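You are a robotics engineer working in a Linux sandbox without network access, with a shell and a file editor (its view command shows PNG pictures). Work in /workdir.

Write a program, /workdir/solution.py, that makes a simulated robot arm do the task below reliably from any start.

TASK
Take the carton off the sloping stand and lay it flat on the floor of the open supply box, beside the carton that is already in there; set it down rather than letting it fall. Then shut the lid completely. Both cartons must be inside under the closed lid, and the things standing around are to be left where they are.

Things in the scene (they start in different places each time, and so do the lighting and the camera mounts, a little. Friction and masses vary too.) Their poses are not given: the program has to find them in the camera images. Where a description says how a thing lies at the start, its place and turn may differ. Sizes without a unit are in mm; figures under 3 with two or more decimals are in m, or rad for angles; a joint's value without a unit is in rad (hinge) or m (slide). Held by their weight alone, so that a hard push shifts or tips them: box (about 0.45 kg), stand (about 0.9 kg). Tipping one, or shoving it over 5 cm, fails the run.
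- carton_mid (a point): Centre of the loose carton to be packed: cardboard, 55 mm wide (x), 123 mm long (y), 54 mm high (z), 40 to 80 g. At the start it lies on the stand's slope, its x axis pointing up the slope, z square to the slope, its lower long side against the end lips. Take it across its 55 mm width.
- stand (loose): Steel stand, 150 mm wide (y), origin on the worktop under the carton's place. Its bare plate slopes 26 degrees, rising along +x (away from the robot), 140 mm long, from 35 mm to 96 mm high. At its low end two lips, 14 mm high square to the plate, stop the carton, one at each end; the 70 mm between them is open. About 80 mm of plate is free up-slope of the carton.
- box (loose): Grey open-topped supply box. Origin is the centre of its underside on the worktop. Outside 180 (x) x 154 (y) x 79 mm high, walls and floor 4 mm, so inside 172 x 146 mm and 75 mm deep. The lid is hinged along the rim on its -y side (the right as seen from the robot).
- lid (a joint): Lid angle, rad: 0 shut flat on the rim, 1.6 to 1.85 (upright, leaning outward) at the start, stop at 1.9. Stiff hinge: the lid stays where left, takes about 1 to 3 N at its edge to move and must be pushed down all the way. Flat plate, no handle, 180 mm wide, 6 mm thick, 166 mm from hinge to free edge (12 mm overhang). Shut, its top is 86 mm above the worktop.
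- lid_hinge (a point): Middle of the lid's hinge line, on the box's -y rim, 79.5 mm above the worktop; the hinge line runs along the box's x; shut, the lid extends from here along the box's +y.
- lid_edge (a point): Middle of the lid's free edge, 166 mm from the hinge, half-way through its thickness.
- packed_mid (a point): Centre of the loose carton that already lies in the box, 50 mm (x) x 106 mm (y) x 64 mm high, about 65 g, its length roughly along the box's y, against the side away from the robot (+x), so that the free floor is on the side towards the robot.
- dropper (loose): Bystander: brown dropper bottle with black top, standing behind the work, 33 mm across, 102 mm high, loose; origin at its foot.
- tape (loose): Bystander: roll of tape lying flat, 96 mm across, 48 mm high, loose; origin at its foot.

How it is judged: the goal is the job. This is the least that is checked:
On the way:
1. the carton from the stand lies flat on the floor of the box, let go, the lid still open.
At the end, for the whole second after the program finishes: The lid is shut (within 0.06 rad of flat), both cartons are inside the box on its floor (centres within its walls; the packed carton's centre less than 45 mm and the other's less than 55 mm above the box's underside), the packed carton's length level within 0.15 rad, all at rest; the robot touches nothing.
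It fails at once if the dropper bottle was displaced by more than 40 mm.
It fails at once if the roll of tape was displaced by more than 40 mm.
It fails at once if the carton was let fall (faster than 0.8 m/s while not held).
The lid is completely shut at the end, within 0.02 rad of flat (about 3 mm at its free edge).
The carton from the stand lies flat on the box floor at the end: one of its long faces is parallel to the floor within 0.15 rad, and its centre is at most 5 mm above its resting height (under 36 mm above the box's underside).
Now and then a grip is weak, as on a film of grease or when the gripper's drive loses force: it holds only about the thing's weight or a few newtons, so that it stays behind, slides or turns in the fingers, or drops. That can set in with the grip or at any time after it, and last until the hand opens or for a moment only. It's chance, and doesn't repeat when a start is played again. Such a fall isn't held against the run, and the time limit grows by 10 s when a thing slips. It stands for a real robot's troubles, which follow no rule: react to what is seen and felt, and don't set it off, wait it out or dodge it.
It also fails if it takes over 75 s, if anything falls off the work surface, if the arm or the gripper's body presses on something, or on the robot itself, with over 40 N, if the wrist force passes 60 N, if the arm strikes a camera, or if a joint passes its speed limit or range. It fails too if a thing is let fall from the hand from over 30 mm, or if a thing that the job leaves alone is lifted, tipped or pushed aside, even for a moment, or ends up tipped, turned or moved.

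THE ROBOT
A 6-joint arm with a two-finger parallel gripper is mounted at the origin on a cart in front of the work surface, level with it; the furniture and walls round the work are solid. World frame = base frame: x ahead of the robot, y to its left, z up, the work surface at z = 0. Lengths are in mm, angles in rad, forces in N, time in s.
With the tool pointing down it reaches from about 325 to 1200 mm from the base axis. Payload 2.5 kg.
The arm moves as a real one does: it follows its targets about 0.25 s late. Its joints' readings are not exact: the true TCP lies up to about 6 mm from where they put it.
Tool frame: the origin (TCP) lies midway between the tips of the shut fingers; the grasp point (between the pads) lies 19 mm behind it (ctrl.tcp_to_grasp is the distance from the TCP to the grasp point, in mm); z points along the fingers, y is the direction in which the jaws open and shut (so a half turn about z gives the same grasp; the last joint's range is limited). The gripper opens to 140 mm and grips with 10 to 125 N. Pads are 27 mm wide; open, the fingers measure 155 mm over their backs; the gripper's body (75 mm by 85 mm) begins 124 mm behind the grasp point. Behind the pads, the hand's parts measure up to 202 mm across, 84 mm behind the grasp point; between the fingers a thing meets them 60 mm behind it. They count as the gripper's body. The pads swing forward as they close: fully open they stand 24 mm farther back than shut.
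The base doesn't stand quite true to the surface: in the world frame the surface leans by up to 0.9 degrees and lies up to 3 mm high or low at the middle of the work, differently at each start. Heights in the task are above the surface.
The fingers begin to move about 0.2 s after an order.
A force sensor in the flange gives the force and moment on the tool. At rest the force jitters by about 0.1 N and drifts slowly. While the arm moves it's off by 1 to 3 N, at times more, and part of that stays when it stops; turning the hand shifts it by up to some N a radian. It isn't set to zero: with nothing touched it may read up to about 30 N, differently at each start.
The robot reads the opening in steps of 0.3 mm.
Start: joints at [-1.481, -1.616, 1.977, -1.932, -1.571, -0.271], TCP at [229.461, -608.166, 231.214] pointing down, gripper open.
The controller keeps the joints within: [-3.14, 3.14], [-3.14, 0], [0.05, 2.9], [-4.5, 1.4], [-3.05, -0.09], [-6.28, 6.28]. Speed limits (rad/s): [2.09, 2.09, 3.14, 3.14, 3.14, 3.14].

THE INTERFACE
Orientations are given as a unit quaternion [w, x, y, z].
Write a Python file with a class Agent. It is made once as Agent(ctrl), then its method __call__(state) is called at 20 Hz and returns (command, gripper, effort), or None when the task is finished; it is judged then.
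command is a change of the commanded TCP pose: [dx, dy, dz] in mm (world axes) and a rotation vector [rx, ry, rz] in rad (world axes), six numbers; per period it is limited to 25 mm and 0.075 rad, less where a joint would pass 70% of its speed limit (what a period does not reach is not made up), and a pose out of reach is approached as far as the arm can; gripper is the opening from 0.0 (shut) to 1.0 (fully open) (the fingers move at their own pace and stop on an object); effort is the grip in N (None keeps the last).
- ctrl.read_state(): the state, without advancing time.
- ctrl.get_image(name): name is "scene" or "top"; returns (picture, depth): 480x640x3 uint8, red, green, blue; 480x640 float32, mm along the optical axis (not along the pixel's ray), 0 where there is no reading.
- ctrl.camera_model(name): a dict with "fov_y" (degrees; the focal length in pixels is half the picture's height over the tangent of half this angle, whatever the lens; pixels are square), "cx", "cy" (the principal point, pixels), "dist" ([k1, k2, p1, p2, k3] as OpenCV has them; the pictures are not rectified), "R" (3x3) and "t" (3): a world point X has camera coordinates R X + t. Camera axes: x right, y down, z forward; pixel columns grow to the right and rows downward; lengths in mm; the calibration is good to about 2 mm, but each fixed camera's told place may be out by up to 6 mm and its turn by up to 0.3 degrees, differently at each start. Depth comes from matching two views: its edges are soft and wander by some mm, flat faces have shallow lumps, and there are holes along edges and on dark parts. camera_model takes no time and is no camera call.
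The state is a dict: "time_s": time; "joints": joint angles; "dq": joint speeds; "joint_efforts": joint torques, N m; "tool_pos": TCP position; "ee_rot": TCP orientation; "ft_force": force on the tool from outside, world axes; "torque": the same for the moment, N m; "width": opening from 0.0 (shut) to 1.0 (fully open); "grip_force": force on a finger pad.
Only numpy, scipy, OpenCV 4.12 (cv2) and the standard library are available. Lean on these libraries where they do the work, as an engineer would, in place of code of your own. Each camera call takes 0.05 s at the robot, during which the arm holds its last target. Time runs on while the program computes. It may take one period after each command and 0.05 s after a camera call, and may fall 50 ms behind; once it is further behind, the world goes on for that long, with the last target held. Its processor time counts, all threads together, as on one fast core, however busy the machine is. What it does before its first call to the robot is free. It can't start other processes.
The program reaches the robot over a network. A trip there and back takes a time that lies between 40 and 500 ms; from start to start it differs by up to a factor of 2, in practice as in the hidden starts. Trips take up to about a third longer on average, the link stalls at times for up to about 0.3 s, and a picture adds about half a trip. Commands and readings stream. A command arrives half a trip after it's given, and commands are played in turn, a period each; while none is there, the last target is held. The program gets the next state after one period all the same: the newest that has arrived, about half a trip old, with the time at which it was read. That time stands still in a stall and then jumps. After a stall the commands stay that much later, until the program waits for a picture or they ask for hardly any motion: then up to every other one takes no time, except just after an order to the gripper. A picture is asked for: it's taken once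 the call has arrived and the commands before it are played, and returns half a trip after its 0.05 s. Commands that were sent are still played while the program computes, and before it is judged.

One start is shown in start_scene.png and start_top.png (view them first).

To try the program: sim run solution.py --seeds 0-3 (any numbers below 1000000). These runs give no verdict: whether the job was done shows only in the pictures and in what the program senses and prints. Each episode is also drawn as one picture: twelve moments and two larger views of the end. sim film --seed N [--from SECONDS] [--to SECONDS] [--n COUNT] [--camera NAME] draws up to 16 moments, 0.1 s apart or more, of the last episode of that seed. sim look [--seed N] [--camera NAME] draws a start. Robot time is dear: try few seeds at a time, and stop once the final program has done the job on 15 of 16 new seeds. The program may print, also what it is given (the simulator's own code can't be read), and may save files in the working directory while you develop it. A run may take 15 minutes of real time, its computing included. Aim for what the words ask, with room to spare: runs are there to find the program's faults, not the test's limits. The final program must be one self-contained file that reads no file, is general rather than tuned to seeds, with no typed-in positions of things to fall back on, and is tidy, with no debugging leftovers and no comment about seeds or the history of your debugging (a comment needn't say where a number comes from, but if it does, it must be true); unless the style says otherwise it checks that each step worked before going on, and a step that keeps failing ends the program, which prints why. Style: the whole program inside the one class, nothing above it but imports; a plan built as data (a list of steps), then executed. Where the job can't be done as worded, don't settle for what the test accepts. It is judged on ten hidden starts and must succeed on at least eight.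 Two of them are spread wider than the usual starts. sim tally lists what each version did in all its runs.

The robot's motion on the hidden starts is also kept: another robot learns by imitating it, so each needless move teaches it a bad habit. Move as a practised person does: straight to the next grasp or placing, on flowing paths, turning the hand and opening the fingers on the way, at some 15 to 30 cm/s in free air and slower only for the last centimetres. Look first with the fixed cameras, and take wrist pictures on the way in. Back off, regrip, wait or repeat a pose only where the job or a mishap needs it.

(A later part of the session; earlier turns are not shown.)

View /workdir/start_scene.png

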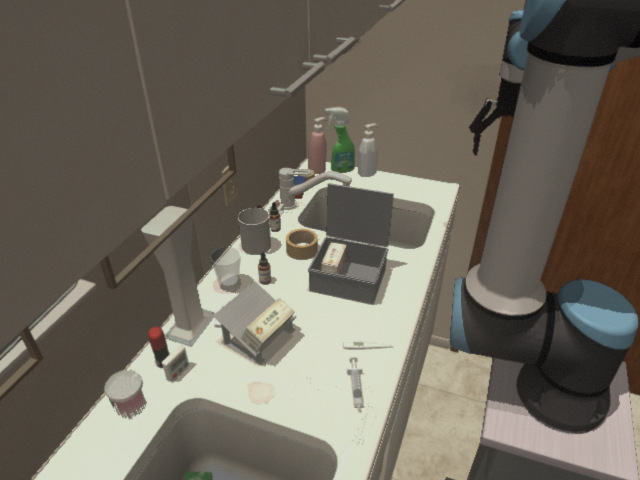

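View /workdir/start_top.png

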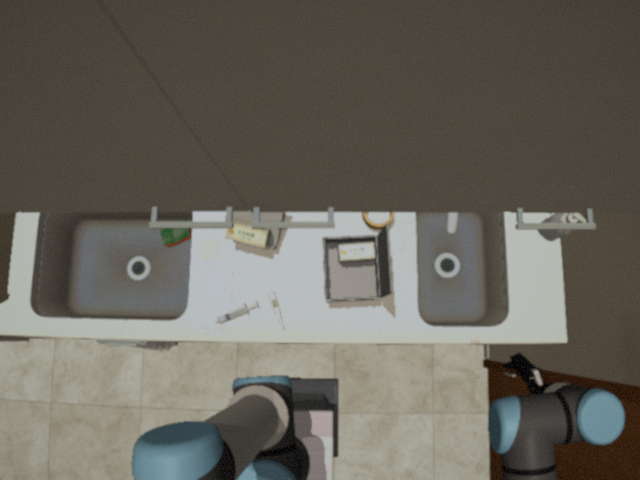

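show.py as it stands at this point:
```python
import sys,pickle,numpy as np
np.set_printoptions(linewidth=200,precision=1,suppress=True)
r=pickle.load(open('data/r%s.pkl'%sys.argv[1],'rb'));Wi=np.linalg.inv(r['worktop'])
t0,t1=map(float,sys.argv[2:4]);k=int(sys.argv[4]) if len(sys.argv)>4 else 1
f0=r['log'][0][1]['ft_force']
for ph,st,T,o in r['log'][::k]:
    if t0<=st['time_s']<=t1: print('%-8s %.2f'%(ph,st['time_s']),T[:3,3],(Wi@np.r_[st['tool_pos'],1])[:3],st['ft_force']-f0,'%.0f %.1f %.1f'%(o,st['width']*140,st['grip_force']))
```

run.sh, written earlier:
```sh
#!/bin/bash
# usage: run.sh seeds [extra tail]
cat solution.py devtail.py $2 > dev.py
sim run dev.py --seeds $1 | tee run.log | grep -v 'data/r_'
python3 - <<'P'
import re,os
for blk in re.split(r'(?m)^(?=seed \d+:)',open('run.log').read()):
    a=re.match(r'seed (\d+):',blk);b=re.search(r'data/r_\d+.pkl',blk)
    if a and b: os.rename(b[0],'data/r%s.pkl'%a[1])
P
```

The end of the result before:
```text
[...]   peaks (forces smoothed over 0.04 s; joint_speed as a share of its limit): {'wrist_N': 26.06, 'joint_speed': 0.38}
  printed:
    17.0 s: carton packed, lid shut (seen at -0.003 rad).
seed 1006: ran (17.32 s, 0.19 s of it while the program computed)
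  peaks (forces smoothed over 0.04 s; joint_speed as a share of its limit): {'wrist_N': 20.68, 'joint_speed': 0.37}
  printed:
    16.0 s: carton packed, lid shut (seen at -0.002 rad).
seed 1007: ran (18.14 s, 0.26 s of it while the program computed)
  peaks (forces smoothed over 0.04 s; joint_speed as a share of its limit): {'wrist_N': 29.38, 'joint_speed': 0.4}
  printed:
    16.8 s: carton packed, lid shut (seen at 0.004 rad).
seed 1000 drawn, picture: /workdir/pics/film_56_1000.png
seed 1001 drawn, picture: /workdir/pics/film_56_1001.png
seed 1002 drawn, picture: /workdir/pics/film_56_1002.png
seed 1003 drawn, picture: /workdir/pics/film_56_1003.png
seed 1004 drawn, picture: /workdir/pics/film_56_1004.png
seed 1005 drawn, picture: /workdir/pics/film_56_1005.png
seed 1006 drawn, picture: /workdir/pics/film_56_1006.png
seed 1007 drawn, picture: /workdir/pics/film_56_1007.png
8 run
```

```bash
cd /workdir; sim run solution.py --seeds 1008-1015 | grep -v drawn; cat > mont.py <<'E'
import glob,cv2,numpy as np,sys
for name,seeds in(('a',range(1000,1008)),('b',range(1008,1016))):
    rows=[]
    for s in seeds:
        im=cv2.imread(sorted(glob.glob('pics/film_*_%d.png'%s))[-1])
        t=lambda i:cv2.resize(im[i//4*225:i//4*225+225,i%4*300:i%4*300+300][75:185,95:215],(300,275),interpolation=cv2.INTER_CUBIC)
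        e=cv2.resize(im[675:,600:][150:370,190:430],(300,275),interpolation=cv2.INTER_CUBIC)
        x=np.hstack([t(0),t(7),e]);cv2.putText(x,str(s),(5,20),0,.7,(0,255,0),2);rows.append(x)
    cv2.imwrite('pics/%s.png'%name,np.vstack([np.hstack(rows[i:i+2]) for i in range(0,8,2)]))
E
python3 mont.py
```

View /workdir/pics/a.png

View /workdir/pics/b.png

```text
seed 1008: ran (39.4 s, 0.26 s of it while the program computed)
  peaks (forces smoothed over 0.04 s; joint_speed as a share of its limit): {'wrist_N': 26.1, 'joint_speed': 0.38}
  printed:
    17.8 s, step 'shut lid': the lid is not seated (felt: False, seen at 0.26 rad)
    24.5 s, step 'shut lid': the lid is not seated (felt: False, seen at 0.20 rad)
    31.5 s, step 'shut lid': the lid is not seated (felt: False, seen at 0.19 rad)
    38.1 s, step 'shut lid': the lid is not seated (felt: False, seen at 0.20 rad)
    Giving up: step 'shut lid' failed 4 times.
seed 1009: ran (18.33 s, 0.23 s of it while the program computed)
  peaks (forces smoothed over 0.04 s; joint_speed as a share of its limit): {'wrist_N': 26.13, 'joint_speed': 0.34}
  printed:
    17.0 s: carton packed, lid shut (seen at 0.004 rad).
seed 1010: ran (17.99 s, 0.2 s of it while the program computed)
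  peaks (forces smoothed over 0.04 s; joint_speed as a share of its limit): {'wrist_N': 26.59, 'joint_speed': 0.33}
  printed:
    16.6 s: carton packed, lid shut (seen at 0.004 rad).
seed 1011: ran (18.2 s, 0.23 s of it while the program computed)
  peaks (forces smoothed over 0.04 s; joint_speed as a share of its limit): {'wrist_N': 19.96, 'joint_speed': 0.39}
  printed:
    16.9 s: carton packed, lid shut (seen at -0.002 rad).
seed 1012: ran (17.77 s, 0.24 s of it while the program computed)
  peaks (forces smoothed over 0.04 s; joint_speed as a share of its limit): {'wrist_N': 28.28, 'joint_speed': 0.33}
  printed:
    16.4 s: carton packed, lid shut (seen at -0.003 rad).
seed 1013: ran (17.57 s, 0.25 s of it while the program computed)
  peaks (forces smoothed over 0.04 s; joint_speed as a share of its limit): {'wrist_N': 26.93, 'joint_speed': 0.38}
  printed:
    16.2 s: carton packed, lid shut (seen at 0.001 rad).
seed 1014: ran (18.15 s, 0.28 s of it while the program computed)
  peaks (forces smoothed over 0.04 s; joint_speed as a share of its limit): {'wrist_N': 23.47, 'joint_speed': 0.32}
  printed:
    16.8 s: carton packed, lid shut (seen at -0.007 rad).
seed 1015: ran (19.06 s, 0.21 s of it while the program computed)
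  peaks (forces smoothed over 0.04 s; joint_speed as a share of its limit): {'wrist_N': 31.56, 'joint_speed': 0.37}
  printed:
    5.4 s, step 'carry': the hand met something (10 N)
    17.7 s: carton packed, lid shut (seen at 0.001 rad).
8 run
```

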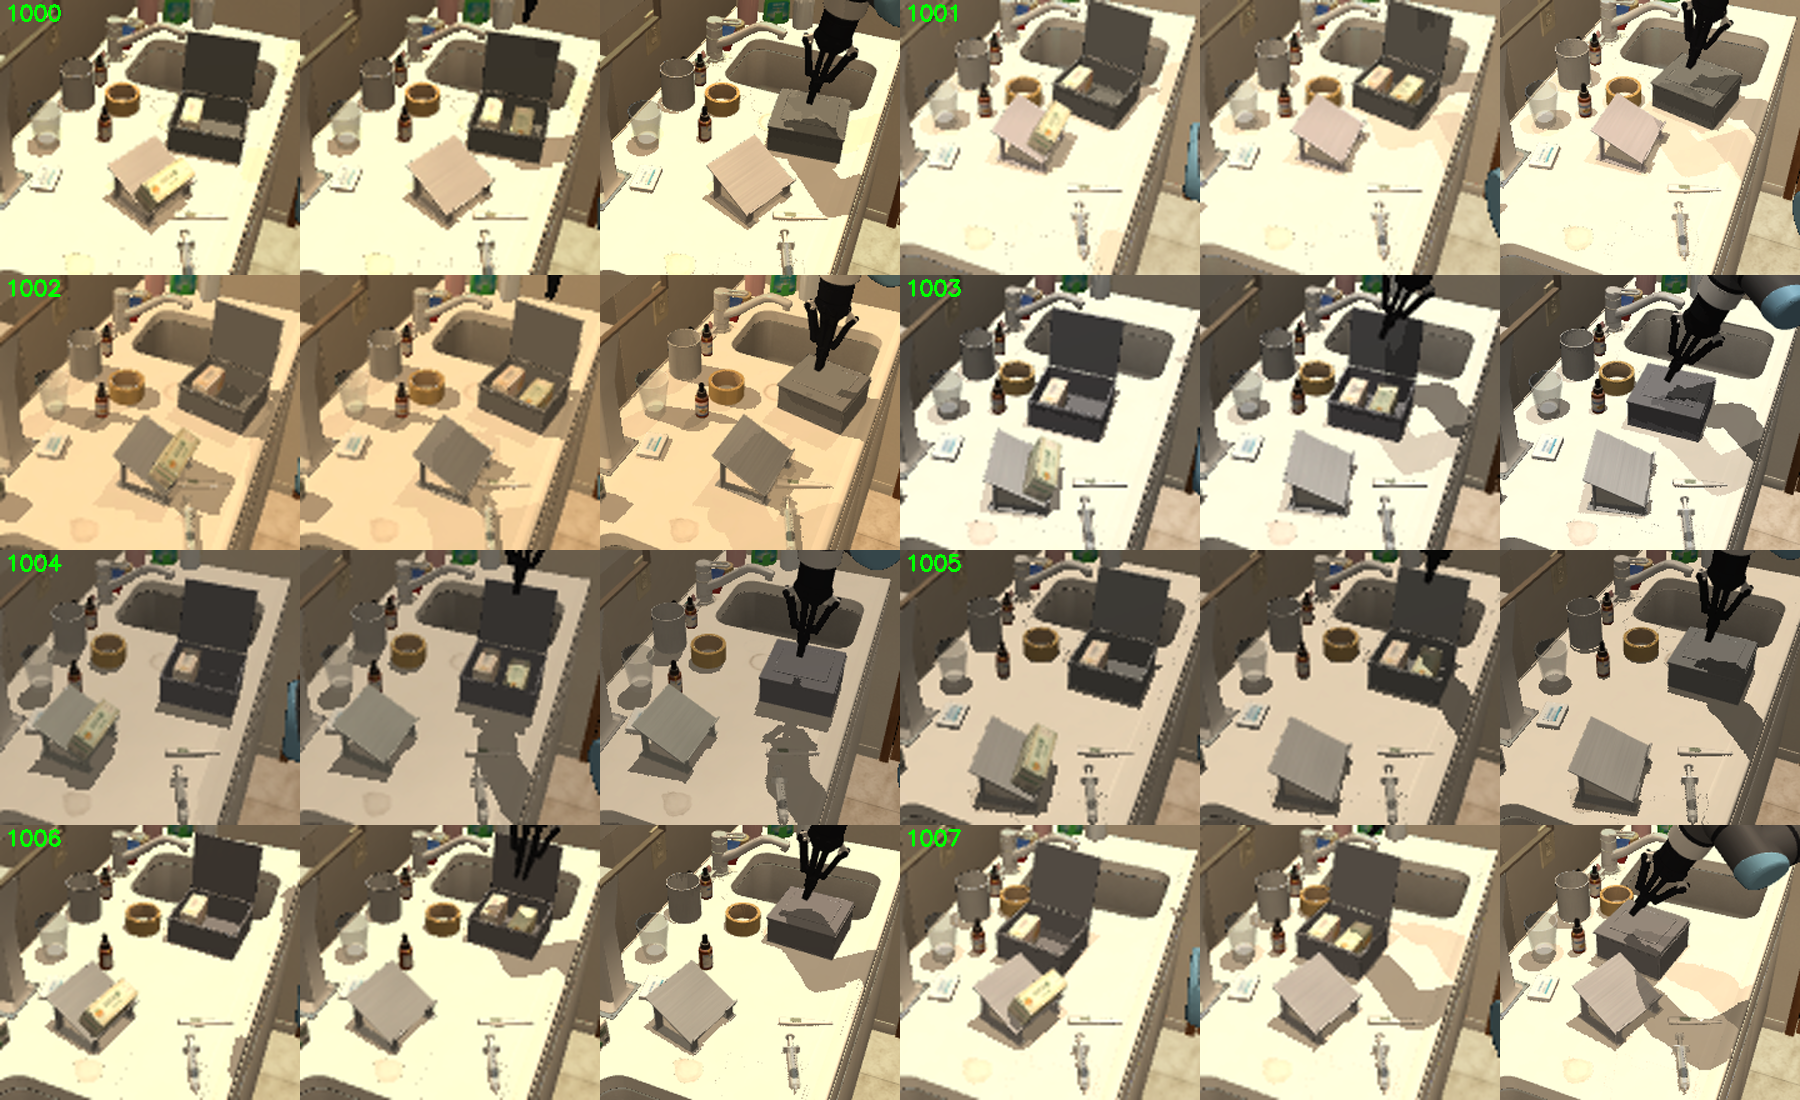

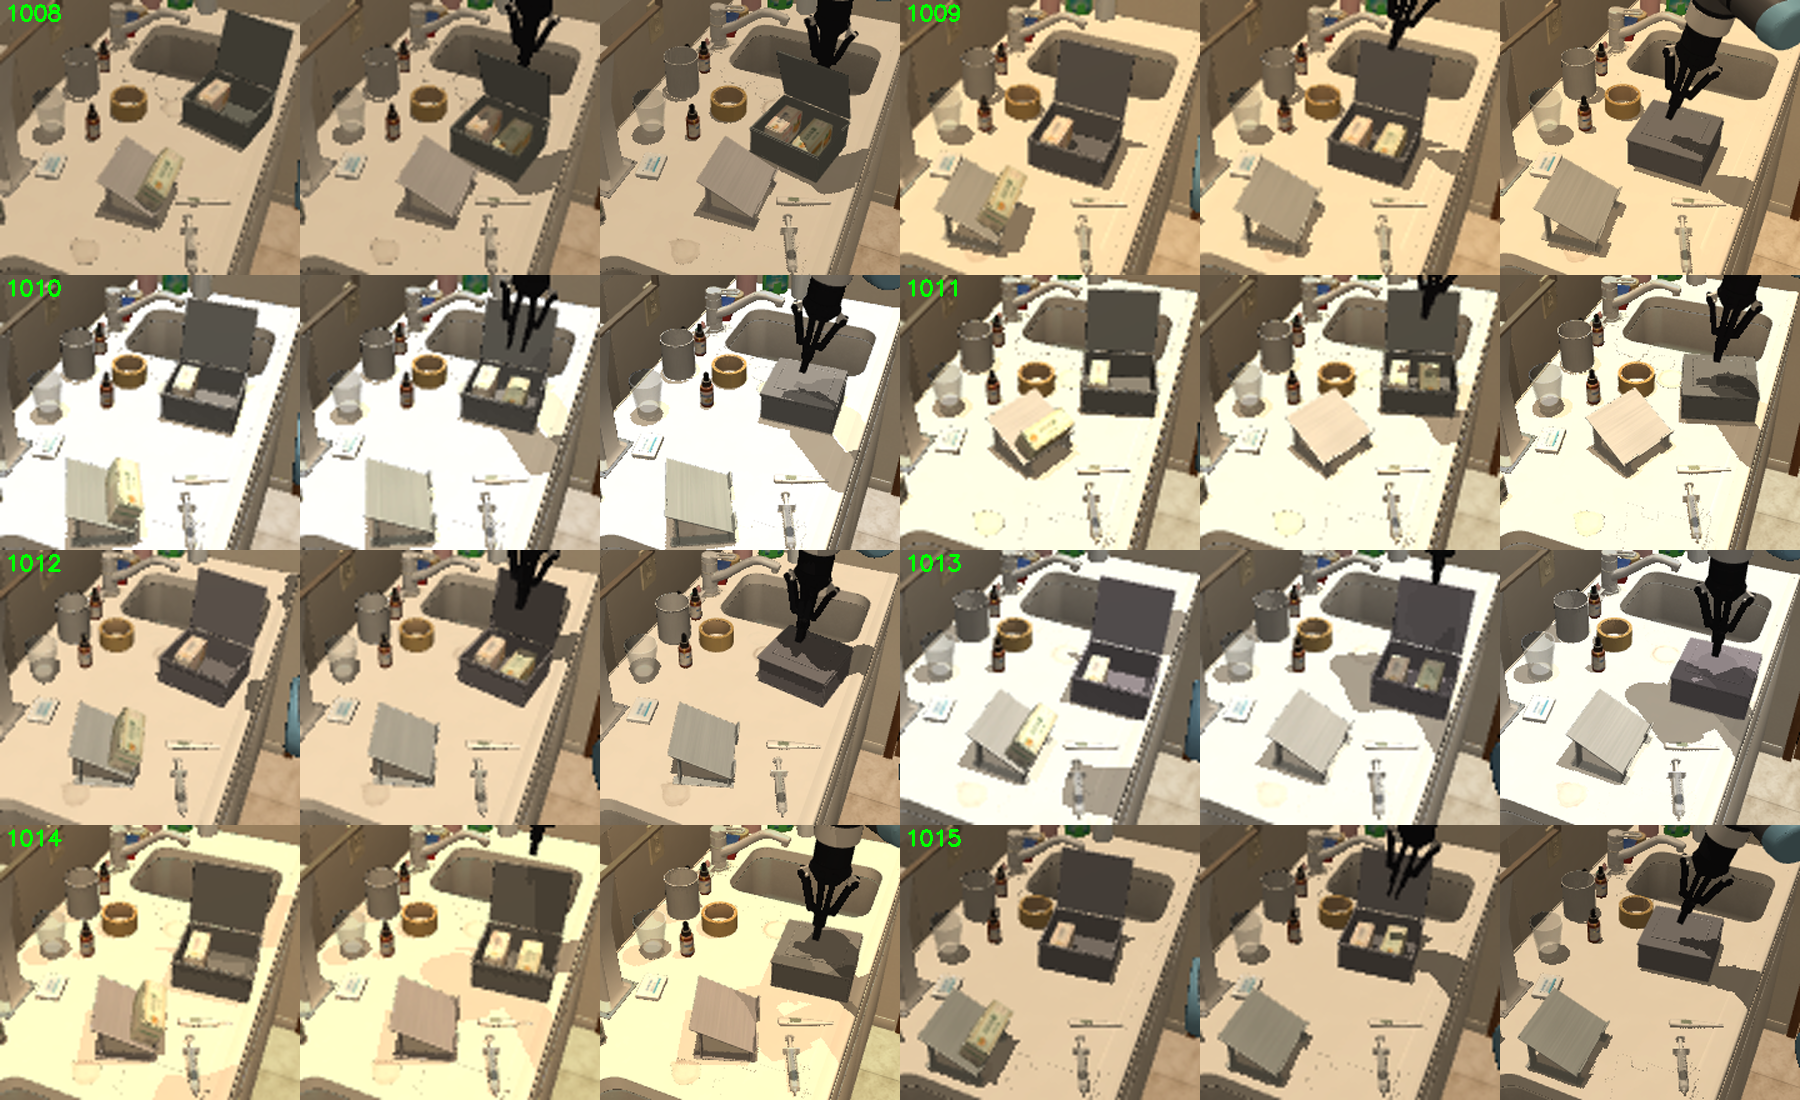

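```bash
cd /workdir; cp solution.py v1.py; sim film --seed 1008 --from 11.6 --to 14.6 --n 12; cat > once.py <<'E'
Agent.TRIES=1
E
./run.sh 1008 once.py; python3 show.py 1008 11.8 14.6; python3 - <<'E'
import pickle
print(pickle.load(open('data/r1008.pkl','rb'))['marks'][0][2]['box'])
E
```

```text
picture: /workdir/pics/part_1_1008.png
seed 1008: ran (19.27 s, 0.23 s of it while the program computed)
  peaks (forces smoothed over 0.04 s; joint_speed as a share of its limit): {'wrist_N': 23.37, 'joint_speed': 0.37}
  printed:
    17.8 s, step 'shut lid': the lid is not seated (felt: False, seen at 0.28 rad)
    Giving up: step 'shut lid' failed 1 times.
seed 1008 drawn, picture: /workdir/pics/film_65_1008.png
1 run
shut lid 11.82 [ 451.4 -358.3  221.7] [ 437.9 -413.   224.1] [ 0.8 -3.1  2.6] 0 -0.0 1.1
shut lid 11.87 [ 453.7 -349.2  219.6] [ 439.5 -406.9  224.2] [ 1.8 -2.2  2.1] 0 -0.0 1.0
shut lid 11.92 [ 456.1 -339.7  216.7] [ 441.2 -400.5  224.2] [ 0.9 -2.8  2.2] 0 -0.0 1.0
shut lid 11.97 [ 458.5 -330.   212.9] [ 443.  -393.7  224.2] [ 0.5 -2.6  2.6] 0 -0.0 1.0
shut lid 12.02 [ 460.9 -320.5  208.2] [ 444.8 -386.6  224. ] [ 1.  -3.3  1.8] 0 -0.0 0.9
shut lid 12.07 [ 463.3 -311.2  202.8] [ 446.8 -379.   223.5] [ 0.4 -3.3  2.7] 0 -0.0 0.9
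shut lid 12.12 [ 465.5 -302.4  196.6] [ 448.8 -371.   222.5] [ 1.5 -2.7  2.4] 0 -0.0 0.9
shut lid 12.17 [ 467.6 -294.1  189.8] [ 451.  -362.7  221. ] [ 0.  -2.   2.2] 0 -0.0 0.9
shut lid 12.22 [ 469.5 -286.4  182.3] [ 453.3 -354.   219. ] [ 1.  -2.6  2. ] 0 -0.0 0.9
shut lid 12.27 [ 471.3 -279.2  174.2] [ 455.6 -345.1  216.2] [ 1.6 -2.8  1.4] 0 -0.0 0.8
shut lid 12.32 [ 473.  -272.7  165.5] [ 457.9 -336.1  212.7] [ 2.2 -1.9  2.3] 0 -0.0 0.8
shut lid 12.37 [ 474.4 -267.   156.5] [ 460.2 -327.2  208.5] [ 0.8 -1.9  2. ] 0 -0.0 0.8
shut lid 12.42 [ 475.7 -262.   147.2] [ 462.5 -318.4  203.6] [ 1.  -2.3  2.5] 0 -0.0 1.0
shut lid 12.47 [ 476.7 -258.   138.1] [ 464.7 -310.   198. ] [ 1.5 -1.1  3.4] 0 -0.0 1.0
shut lid 12.52 [ 477.5 -254.8  129.3] [ 466.8 -301.8  191.7] [ 0.2 -1.1  3.1] 0 -0.0 1.1
shut lid 12.57 [ 478.1 -252.4  121. ] [ 468.8 -294.2  184.7] [ 1.3 -1.6  3.1] 0 -0.0 1.1
shut lid 12.62 [ 478.5 -250.7  113.3] [ 470.6 -287.   177.2] [ 1.5 -1.1  3.2] 0 -0.0 1.2
shut lid 12.67 [ 478.8 -249.4  106.1] [ 472.2 -280.5  169.2] [ 1.8 -2.   3.2] 0 -0.0 1.3
shut lid 12.72 [ 479.1 -248.5   99.6] [ 473.7 -274.6  160.9] [ 1.  -1.1  3.3] 0 -0.0 1.3
shut lid 12.77 [ 479.2 -248.    94.7] [ 475.  -269.4  152.4] [ 0.7 -2.4  3.5] 0 -0.0 1.5
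shut lid 12.82 [ 479.3 -247.8   91.7] [ 476.1 -265.   144. ] [ 1.3 -1.6  4.6] 0 -0.0 1.6
shut lid 12.87 [ 479.3 -247.7   90.7] [ 477.  -261.3  135.8] [ 0.9 -2.   3.9] 0 -0.0 1.3
shut lid 12.92 [ 479.3 -247.7   90.7] [ 477.7 -258.1  127.7] [-0.5 -1.7  4.1] 0 -0.0 1.4
shut lid 12.97 [ 479.3 -247.7   90.7] [ 478.2 -255.6  120.1] [ 0.6 -2.2  2.5] 0 -0.0 1.4
shut lid 13.02 [ 479.3 -247.7   90.7] [ 478.6 -253.6  113.3] [ 0.7 -1.   2.7] 0 -0.0 1.4
shut lid 13.07 [ 479.3 -247.7   90.7] [ 478.8 -252.   107.5] [ 0.8 -2.1  2.6] 0 -0.0 1.4
shut lid 13.12 [ 479.3 -247.7   90.7] [ 479.  -250.9  102.9] [ 1.1 -2.5  2.7] 0 -0.0 1.4
shut lid 13.17 [ 479.3 -247.7   90.7] [ 479.1 -250.    99.4] [ 0.9 -2.5  3.3] 0 -0.0 1.4
shut lid 13.22 [ 479.3 -247.7   90.7] [ 479.2 -249.4   96.9] [ 1.8 -2.9  2.4] 0 -0.0 1.4
shut lid 13.27 [ 479.3 -247.7   90.7] [ 479.3 -249.    95.1] [ 1.4 -2.6  2.8] 0 -0.0 1.5
shut lid 13.32 [ 479.3 -247.7   90.7] [ 479.3 -248.7   93.9] [ 1.2 -2.8  3.4] 0 -0.0 1.5
shut lid 13.37 [ 479.3 -247.7   90.3] [ 479.4 -248.5   93. ] [ 1.5 -2.8  4.2] 0 -0.0 1.5
shut lid 13.42 [ 479.3 -247.7   89.9] [ 479.4 -248.4   92.4] [ 1.  -3.1  4.1] 0 -0.0 1.5
shut lid 13.47 [ 479.3 -247.7   89.5] [ 479.4 -248.3   92. ] [ 0.8 -2.9  4. ] 0 -0.0 1.5
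shut lid 13.52 [ 479.3 -247.7   89.1] [ 479.5 -248.2   91.7] [ 1.1 -2.5  3.8] 0 -0.0 1.5
shut lid 13.57 [ 479.3 -247.7   88.8] [ 479.5 -248.2   91.5] [ 0.9 -2.6  3.9] 0 -0.0 1.5
shut lid 13.62 [ 479.3 -247.7   88.6] [ 479.5 -248.2   91.3] [ 0.6 -3.   3.9] 0 -0.0 1.5
shut lid 13.67 [ 479.3 -247.7   88.3] [ 479.5 -248.2   91. ] [ 0.8 -2.6  4.3] 0 -0.0 1.5
shut lid 13.72 [ 479.3 -247.7   88. ] [ 479.5 -248.2   90.7] [ 0.6 -2.8  4.3] 0 -0.0 1.5
shut lid 13.77 [ 479.3 -247.7   87.7] [ 479.5 -248.2   90.4] [ 0.5 -3.   4.2] 0 -0.0 1.5
shut lid 13.82 [ 479.3 -247.7   87.4] [ 479.5 -248.2   90.1] [ 0.8 -2.8  4.1] 0 -0.0 1.5
shut lid 13.87 [ 479.3 -247.7   87.1] [ 479.5 -248.2   89.8] [ 0.7 -2.6  4. ] 0 -0.0 1.5
shut lid 13.92 [ 479.3 -247.7   86.8] [ 479.5 -248.2   89.5] [ 1.  -3.   4.6] 0 -0.0 1.5
shut lid 13.97 [ 479.3 -247.7   86.5] [ 479.5 -248.2   89.2] [ 0.8 -3.5  4.3] 0 -0.0 1.5
shut lid 14.02 [ 479.3 -247.7   86.2] [ 479.5 -248.2   88.9] [ 0.5 -2.8  4.2] 0 -0.0 1.5
shut lid 14.07 [ 479.3 -247.7   85.9] [ 479.5 -248.2   88.6] [ 0.6 -3.1  4.4] 0 -0.0 1.5
shut lid 14.12 [ 479.3 -247.7   85.6] [ 479.5 -248.2   88.3] [ 0.7 -2.9  4. ] 0 -0.0 1.5
shut lid 14.17 [ 479.3 -247.7   85.3] [ 479.5 -248.2   88. ] [ 0.3 -2.9  4.3] 0 -0.0 1.5
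shut lid 14.22 [ 479.3 -247.7   85. ] [ 479.5 -248.2   87.7] [ 0.1 -2.8  4. ] 0 -0.0 1.5
shut lid 14.27 [ 479.3 -247.7   84.7] [ 479.5 -248.1   87.4] [ 0.5 -2.8  3.8] 0 -0.0 1.5
shut lid 14.32 [ 479.3 -247.7   84.4] [ 479.5 -248.1   87.1] [ 0.9 -2.7  3.8] 0 -0.0 1.5
shut lid 14.37 [ 479.3 -247.7   84.1] [ 479.5 -248.2   86.8] [ 0.9 -3.3  4.4] 0 -0.0 1.5
shut lid 14.42 [ 479.3 -247.7   83.8] [ 479.5 -248.1   86.5] [ 1.  -2.9  4. ] 0 -0.0 1.5
shut lid 14.47 [ 479.3 -247.7   83.5] [ 479.5 -248.2   86.2] [ 0.7 -2.7  4.2] 0 -0.0 1.5
shut lid 14.52 [ 479.3 -247.7   83.2] [ 479.5 -248.1   85.9] [ 0.7 -2.6  4.4] 0 -0.0 1.5
shut lid 14.57 [ 479.3 -247.7   82.9] [ 479.5 -248.2   85.6] [ 0.6 -2.9  4.6] 0 -0.0 1.5
[ 4.68654280e+02 -2.89871381e+02 -2.46769038e-01  1.82080022e+00
  4.82800088e+01 -5.72966731e+00]
```

View /workdir/pics/part_1_1008.png

```bash
cd /workdir; python3 show.py 1008 11.0 11.85; sim tally | tail -30
```

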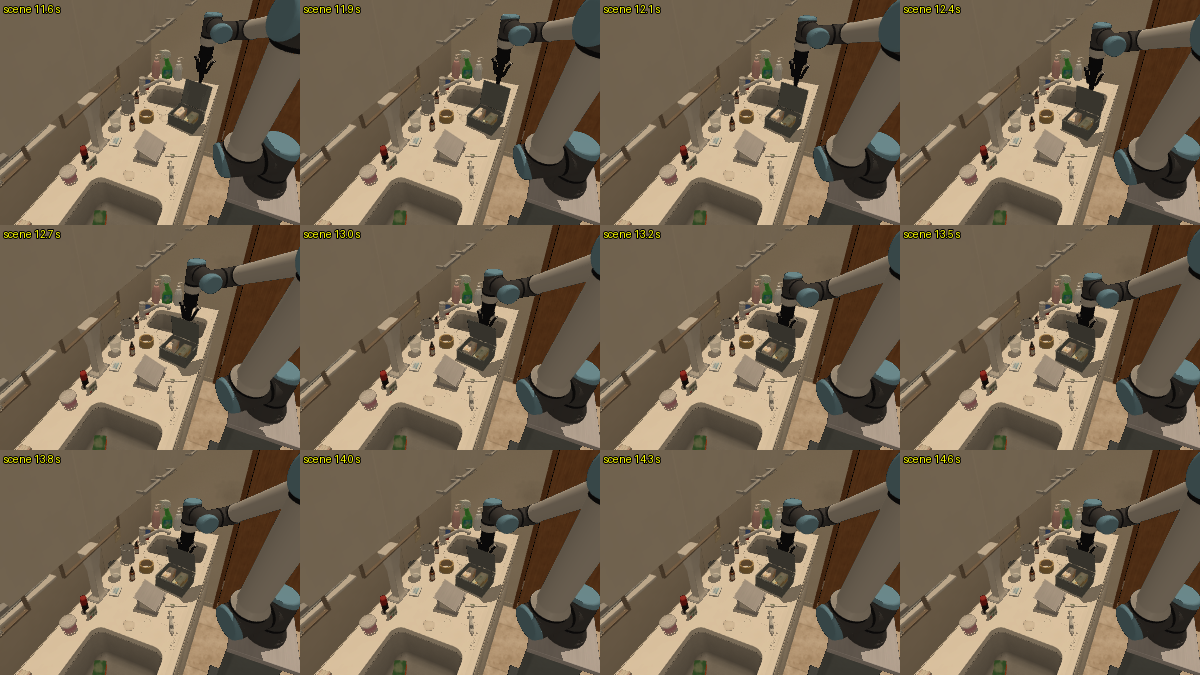

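```text
shut lid 11.02 [ 429.2 -446.6  253.5] [ 445.3 -377.4  263.7] [ 1.9 -0.4  0.8] 0 0.0 0.0
shut lid 11.07 [ 429.2 -446.7  243.3] [ 443.2 -389.3  267.8] [ 1.5 -0.8  1. ] 0 0.0 0.0
shut lid 11.12 [ 429.4 -445.6  234.1] [ 440.8 -400.8  269.8] [ 1.6 -2.   2.6] 0 0.0 0.0
shut lid 11.17 [ 430.  -443.4  226.7] [ 438.5 -411.2  269.9] [ 2.  -0.9  1. ] 0 0.0 0.0
shut lid 11.22 [ 430.9 -439.9  222.1] [ 436.3 -420.3  268.1] [ 1.3 -1.   2.1] 0 0.0 0.0
shut lid 11.27 [ 432.  -435.3  220.5] [ 434.5 -427.7  264.5] [ 1.8 -2.4  1.4] 0 0.0 0.0
shut lid 11.32 [ 433.6 -429.2  220.5] [ 433.1 -433.2  259.2] [ 2.2 -1.3  1.4] 0 0.0 0.0
shut lid 11.37 [ 435.2 -422.8  220.8] [ 432.1 -437.   252.8] [ 1.7 -0.3  0.8] 0 0.0 0.0
shut lid 11.42 [ 436.8 -416.5  221.5] [ 431.5 -439.   246. ] [ 1.  -1.8 -0.4] 0 0.0 0.0
shut lid 11.47 [ 438.4 -410.1  222.4] [ 431.2 -439.5  239.8] [ 2.1 -1.5 -0.8] 0 0.0 0.0
shut lid 11.52 [ 440.  -403.7  223.2] [ 431.4 -438.5  234.5] [ 1.1 -0.9 -0.5] 0 0.0 0.0
shut lid 11.57 [ 441.7 -397.   223.8] [ 431.9 -436.2  230.4] [ 1.1 -1.5 -0.5] 0 0.0 0.0
shut lid 11.62 [ 443.4 -390.1  224.2] [ 432.7 -432.9  227.7] [ 1.1 -1.   0.1] 0 0.0 0.0
shut lid 11.67 [ 445.2 -382.8  224.2] [ 433.8 -428.6  225.7] [ 1.6 -0.9  0. ] 0 0.0 0.0
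shut lid 11.72 [ 447.2 -375.1  223.9] [ 435.  -423.7  224.6] [ 1.2 -0.3  0.1] 0 0.0 0.0
shut lid 11.77 [ 449.3 -366.9  223.1] [ 436.4 -418.6  224.2] [-0.2 -3.6  2.5] 0 -0.0 1.1
shut lid 11.82 [ 451.4 -358.3  221.7] [ 437.9 -413.   224.1] [ 0.8 -3.1  2.6] 0 -0.0 1.1
versions 1-1: 2 runs
version 2, grab.py: 16 runs, on seeds 0-15; peak wrist force 0 N, highest fall 0 mm, largest shift of a thing to be left alone 0 mm
version 3, exp1.py: 1 runs, on seeds 0; peak wrist force 1 N, highest fall 0 mm, largest shift of a thing to be left alone 0 mm
version 4, dev.py: 1 runs, on seeds 0; peak wrist force 49 N, highest fall 0 mm, largest shift of a thing to be left alone 1 mm
version 5, dev.py: 4 runs, on seeds 1-4; peak wrist force 32 N, highest fall 0 mm, largest shift of a thing to be left alone 2 mm
version 6, dev.py: 6 runs, on seeds 5-10; peak wrist force 28 N, highest fall 0 mm, largest shift of a thing to be left alone 2 mm
version 7, dev.py: 4 runs, on seeds 11-14; peak wrist force 26 N, highest fall 91 mm, largest shift of a thing to be left alone 2 mm
version 8, dev.py: 6 runs, on seeds 15-20; peak wrist force 80 N, highest fall 55 mm, largest shift of a thing to be left alone 2 mm
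version 9, dev.py: 4 runs, on seeds 21-24; peak wrist force 64 N, highest fall 46 mm, largest shift of a thing to be left alone 1 mm
version 10, dev.py: 2 runs, on seeds 25-26; peak wrist force 29 N, highest fall 0 mm, largest shift of a thing to be left alone 3 mm
version 11, dev.py: 2 runs, on seeds 27-28; peak wrist force 27 N, highest fall 0 mm, largest shift of a thing to be left alone 1 mm
version 12, solution.py as it stands: 16 runs, on seeds 1000-1015; peak wrist force 32 N, highest fall 0 mm, largest shift of a thing to be left alone 2 mm
version 13, dev.py: 1 runs, on seeds 1008; peak wrist force 23 N, highest fall 0 mm, largest shift of a thing to be left alone 2 mm
```

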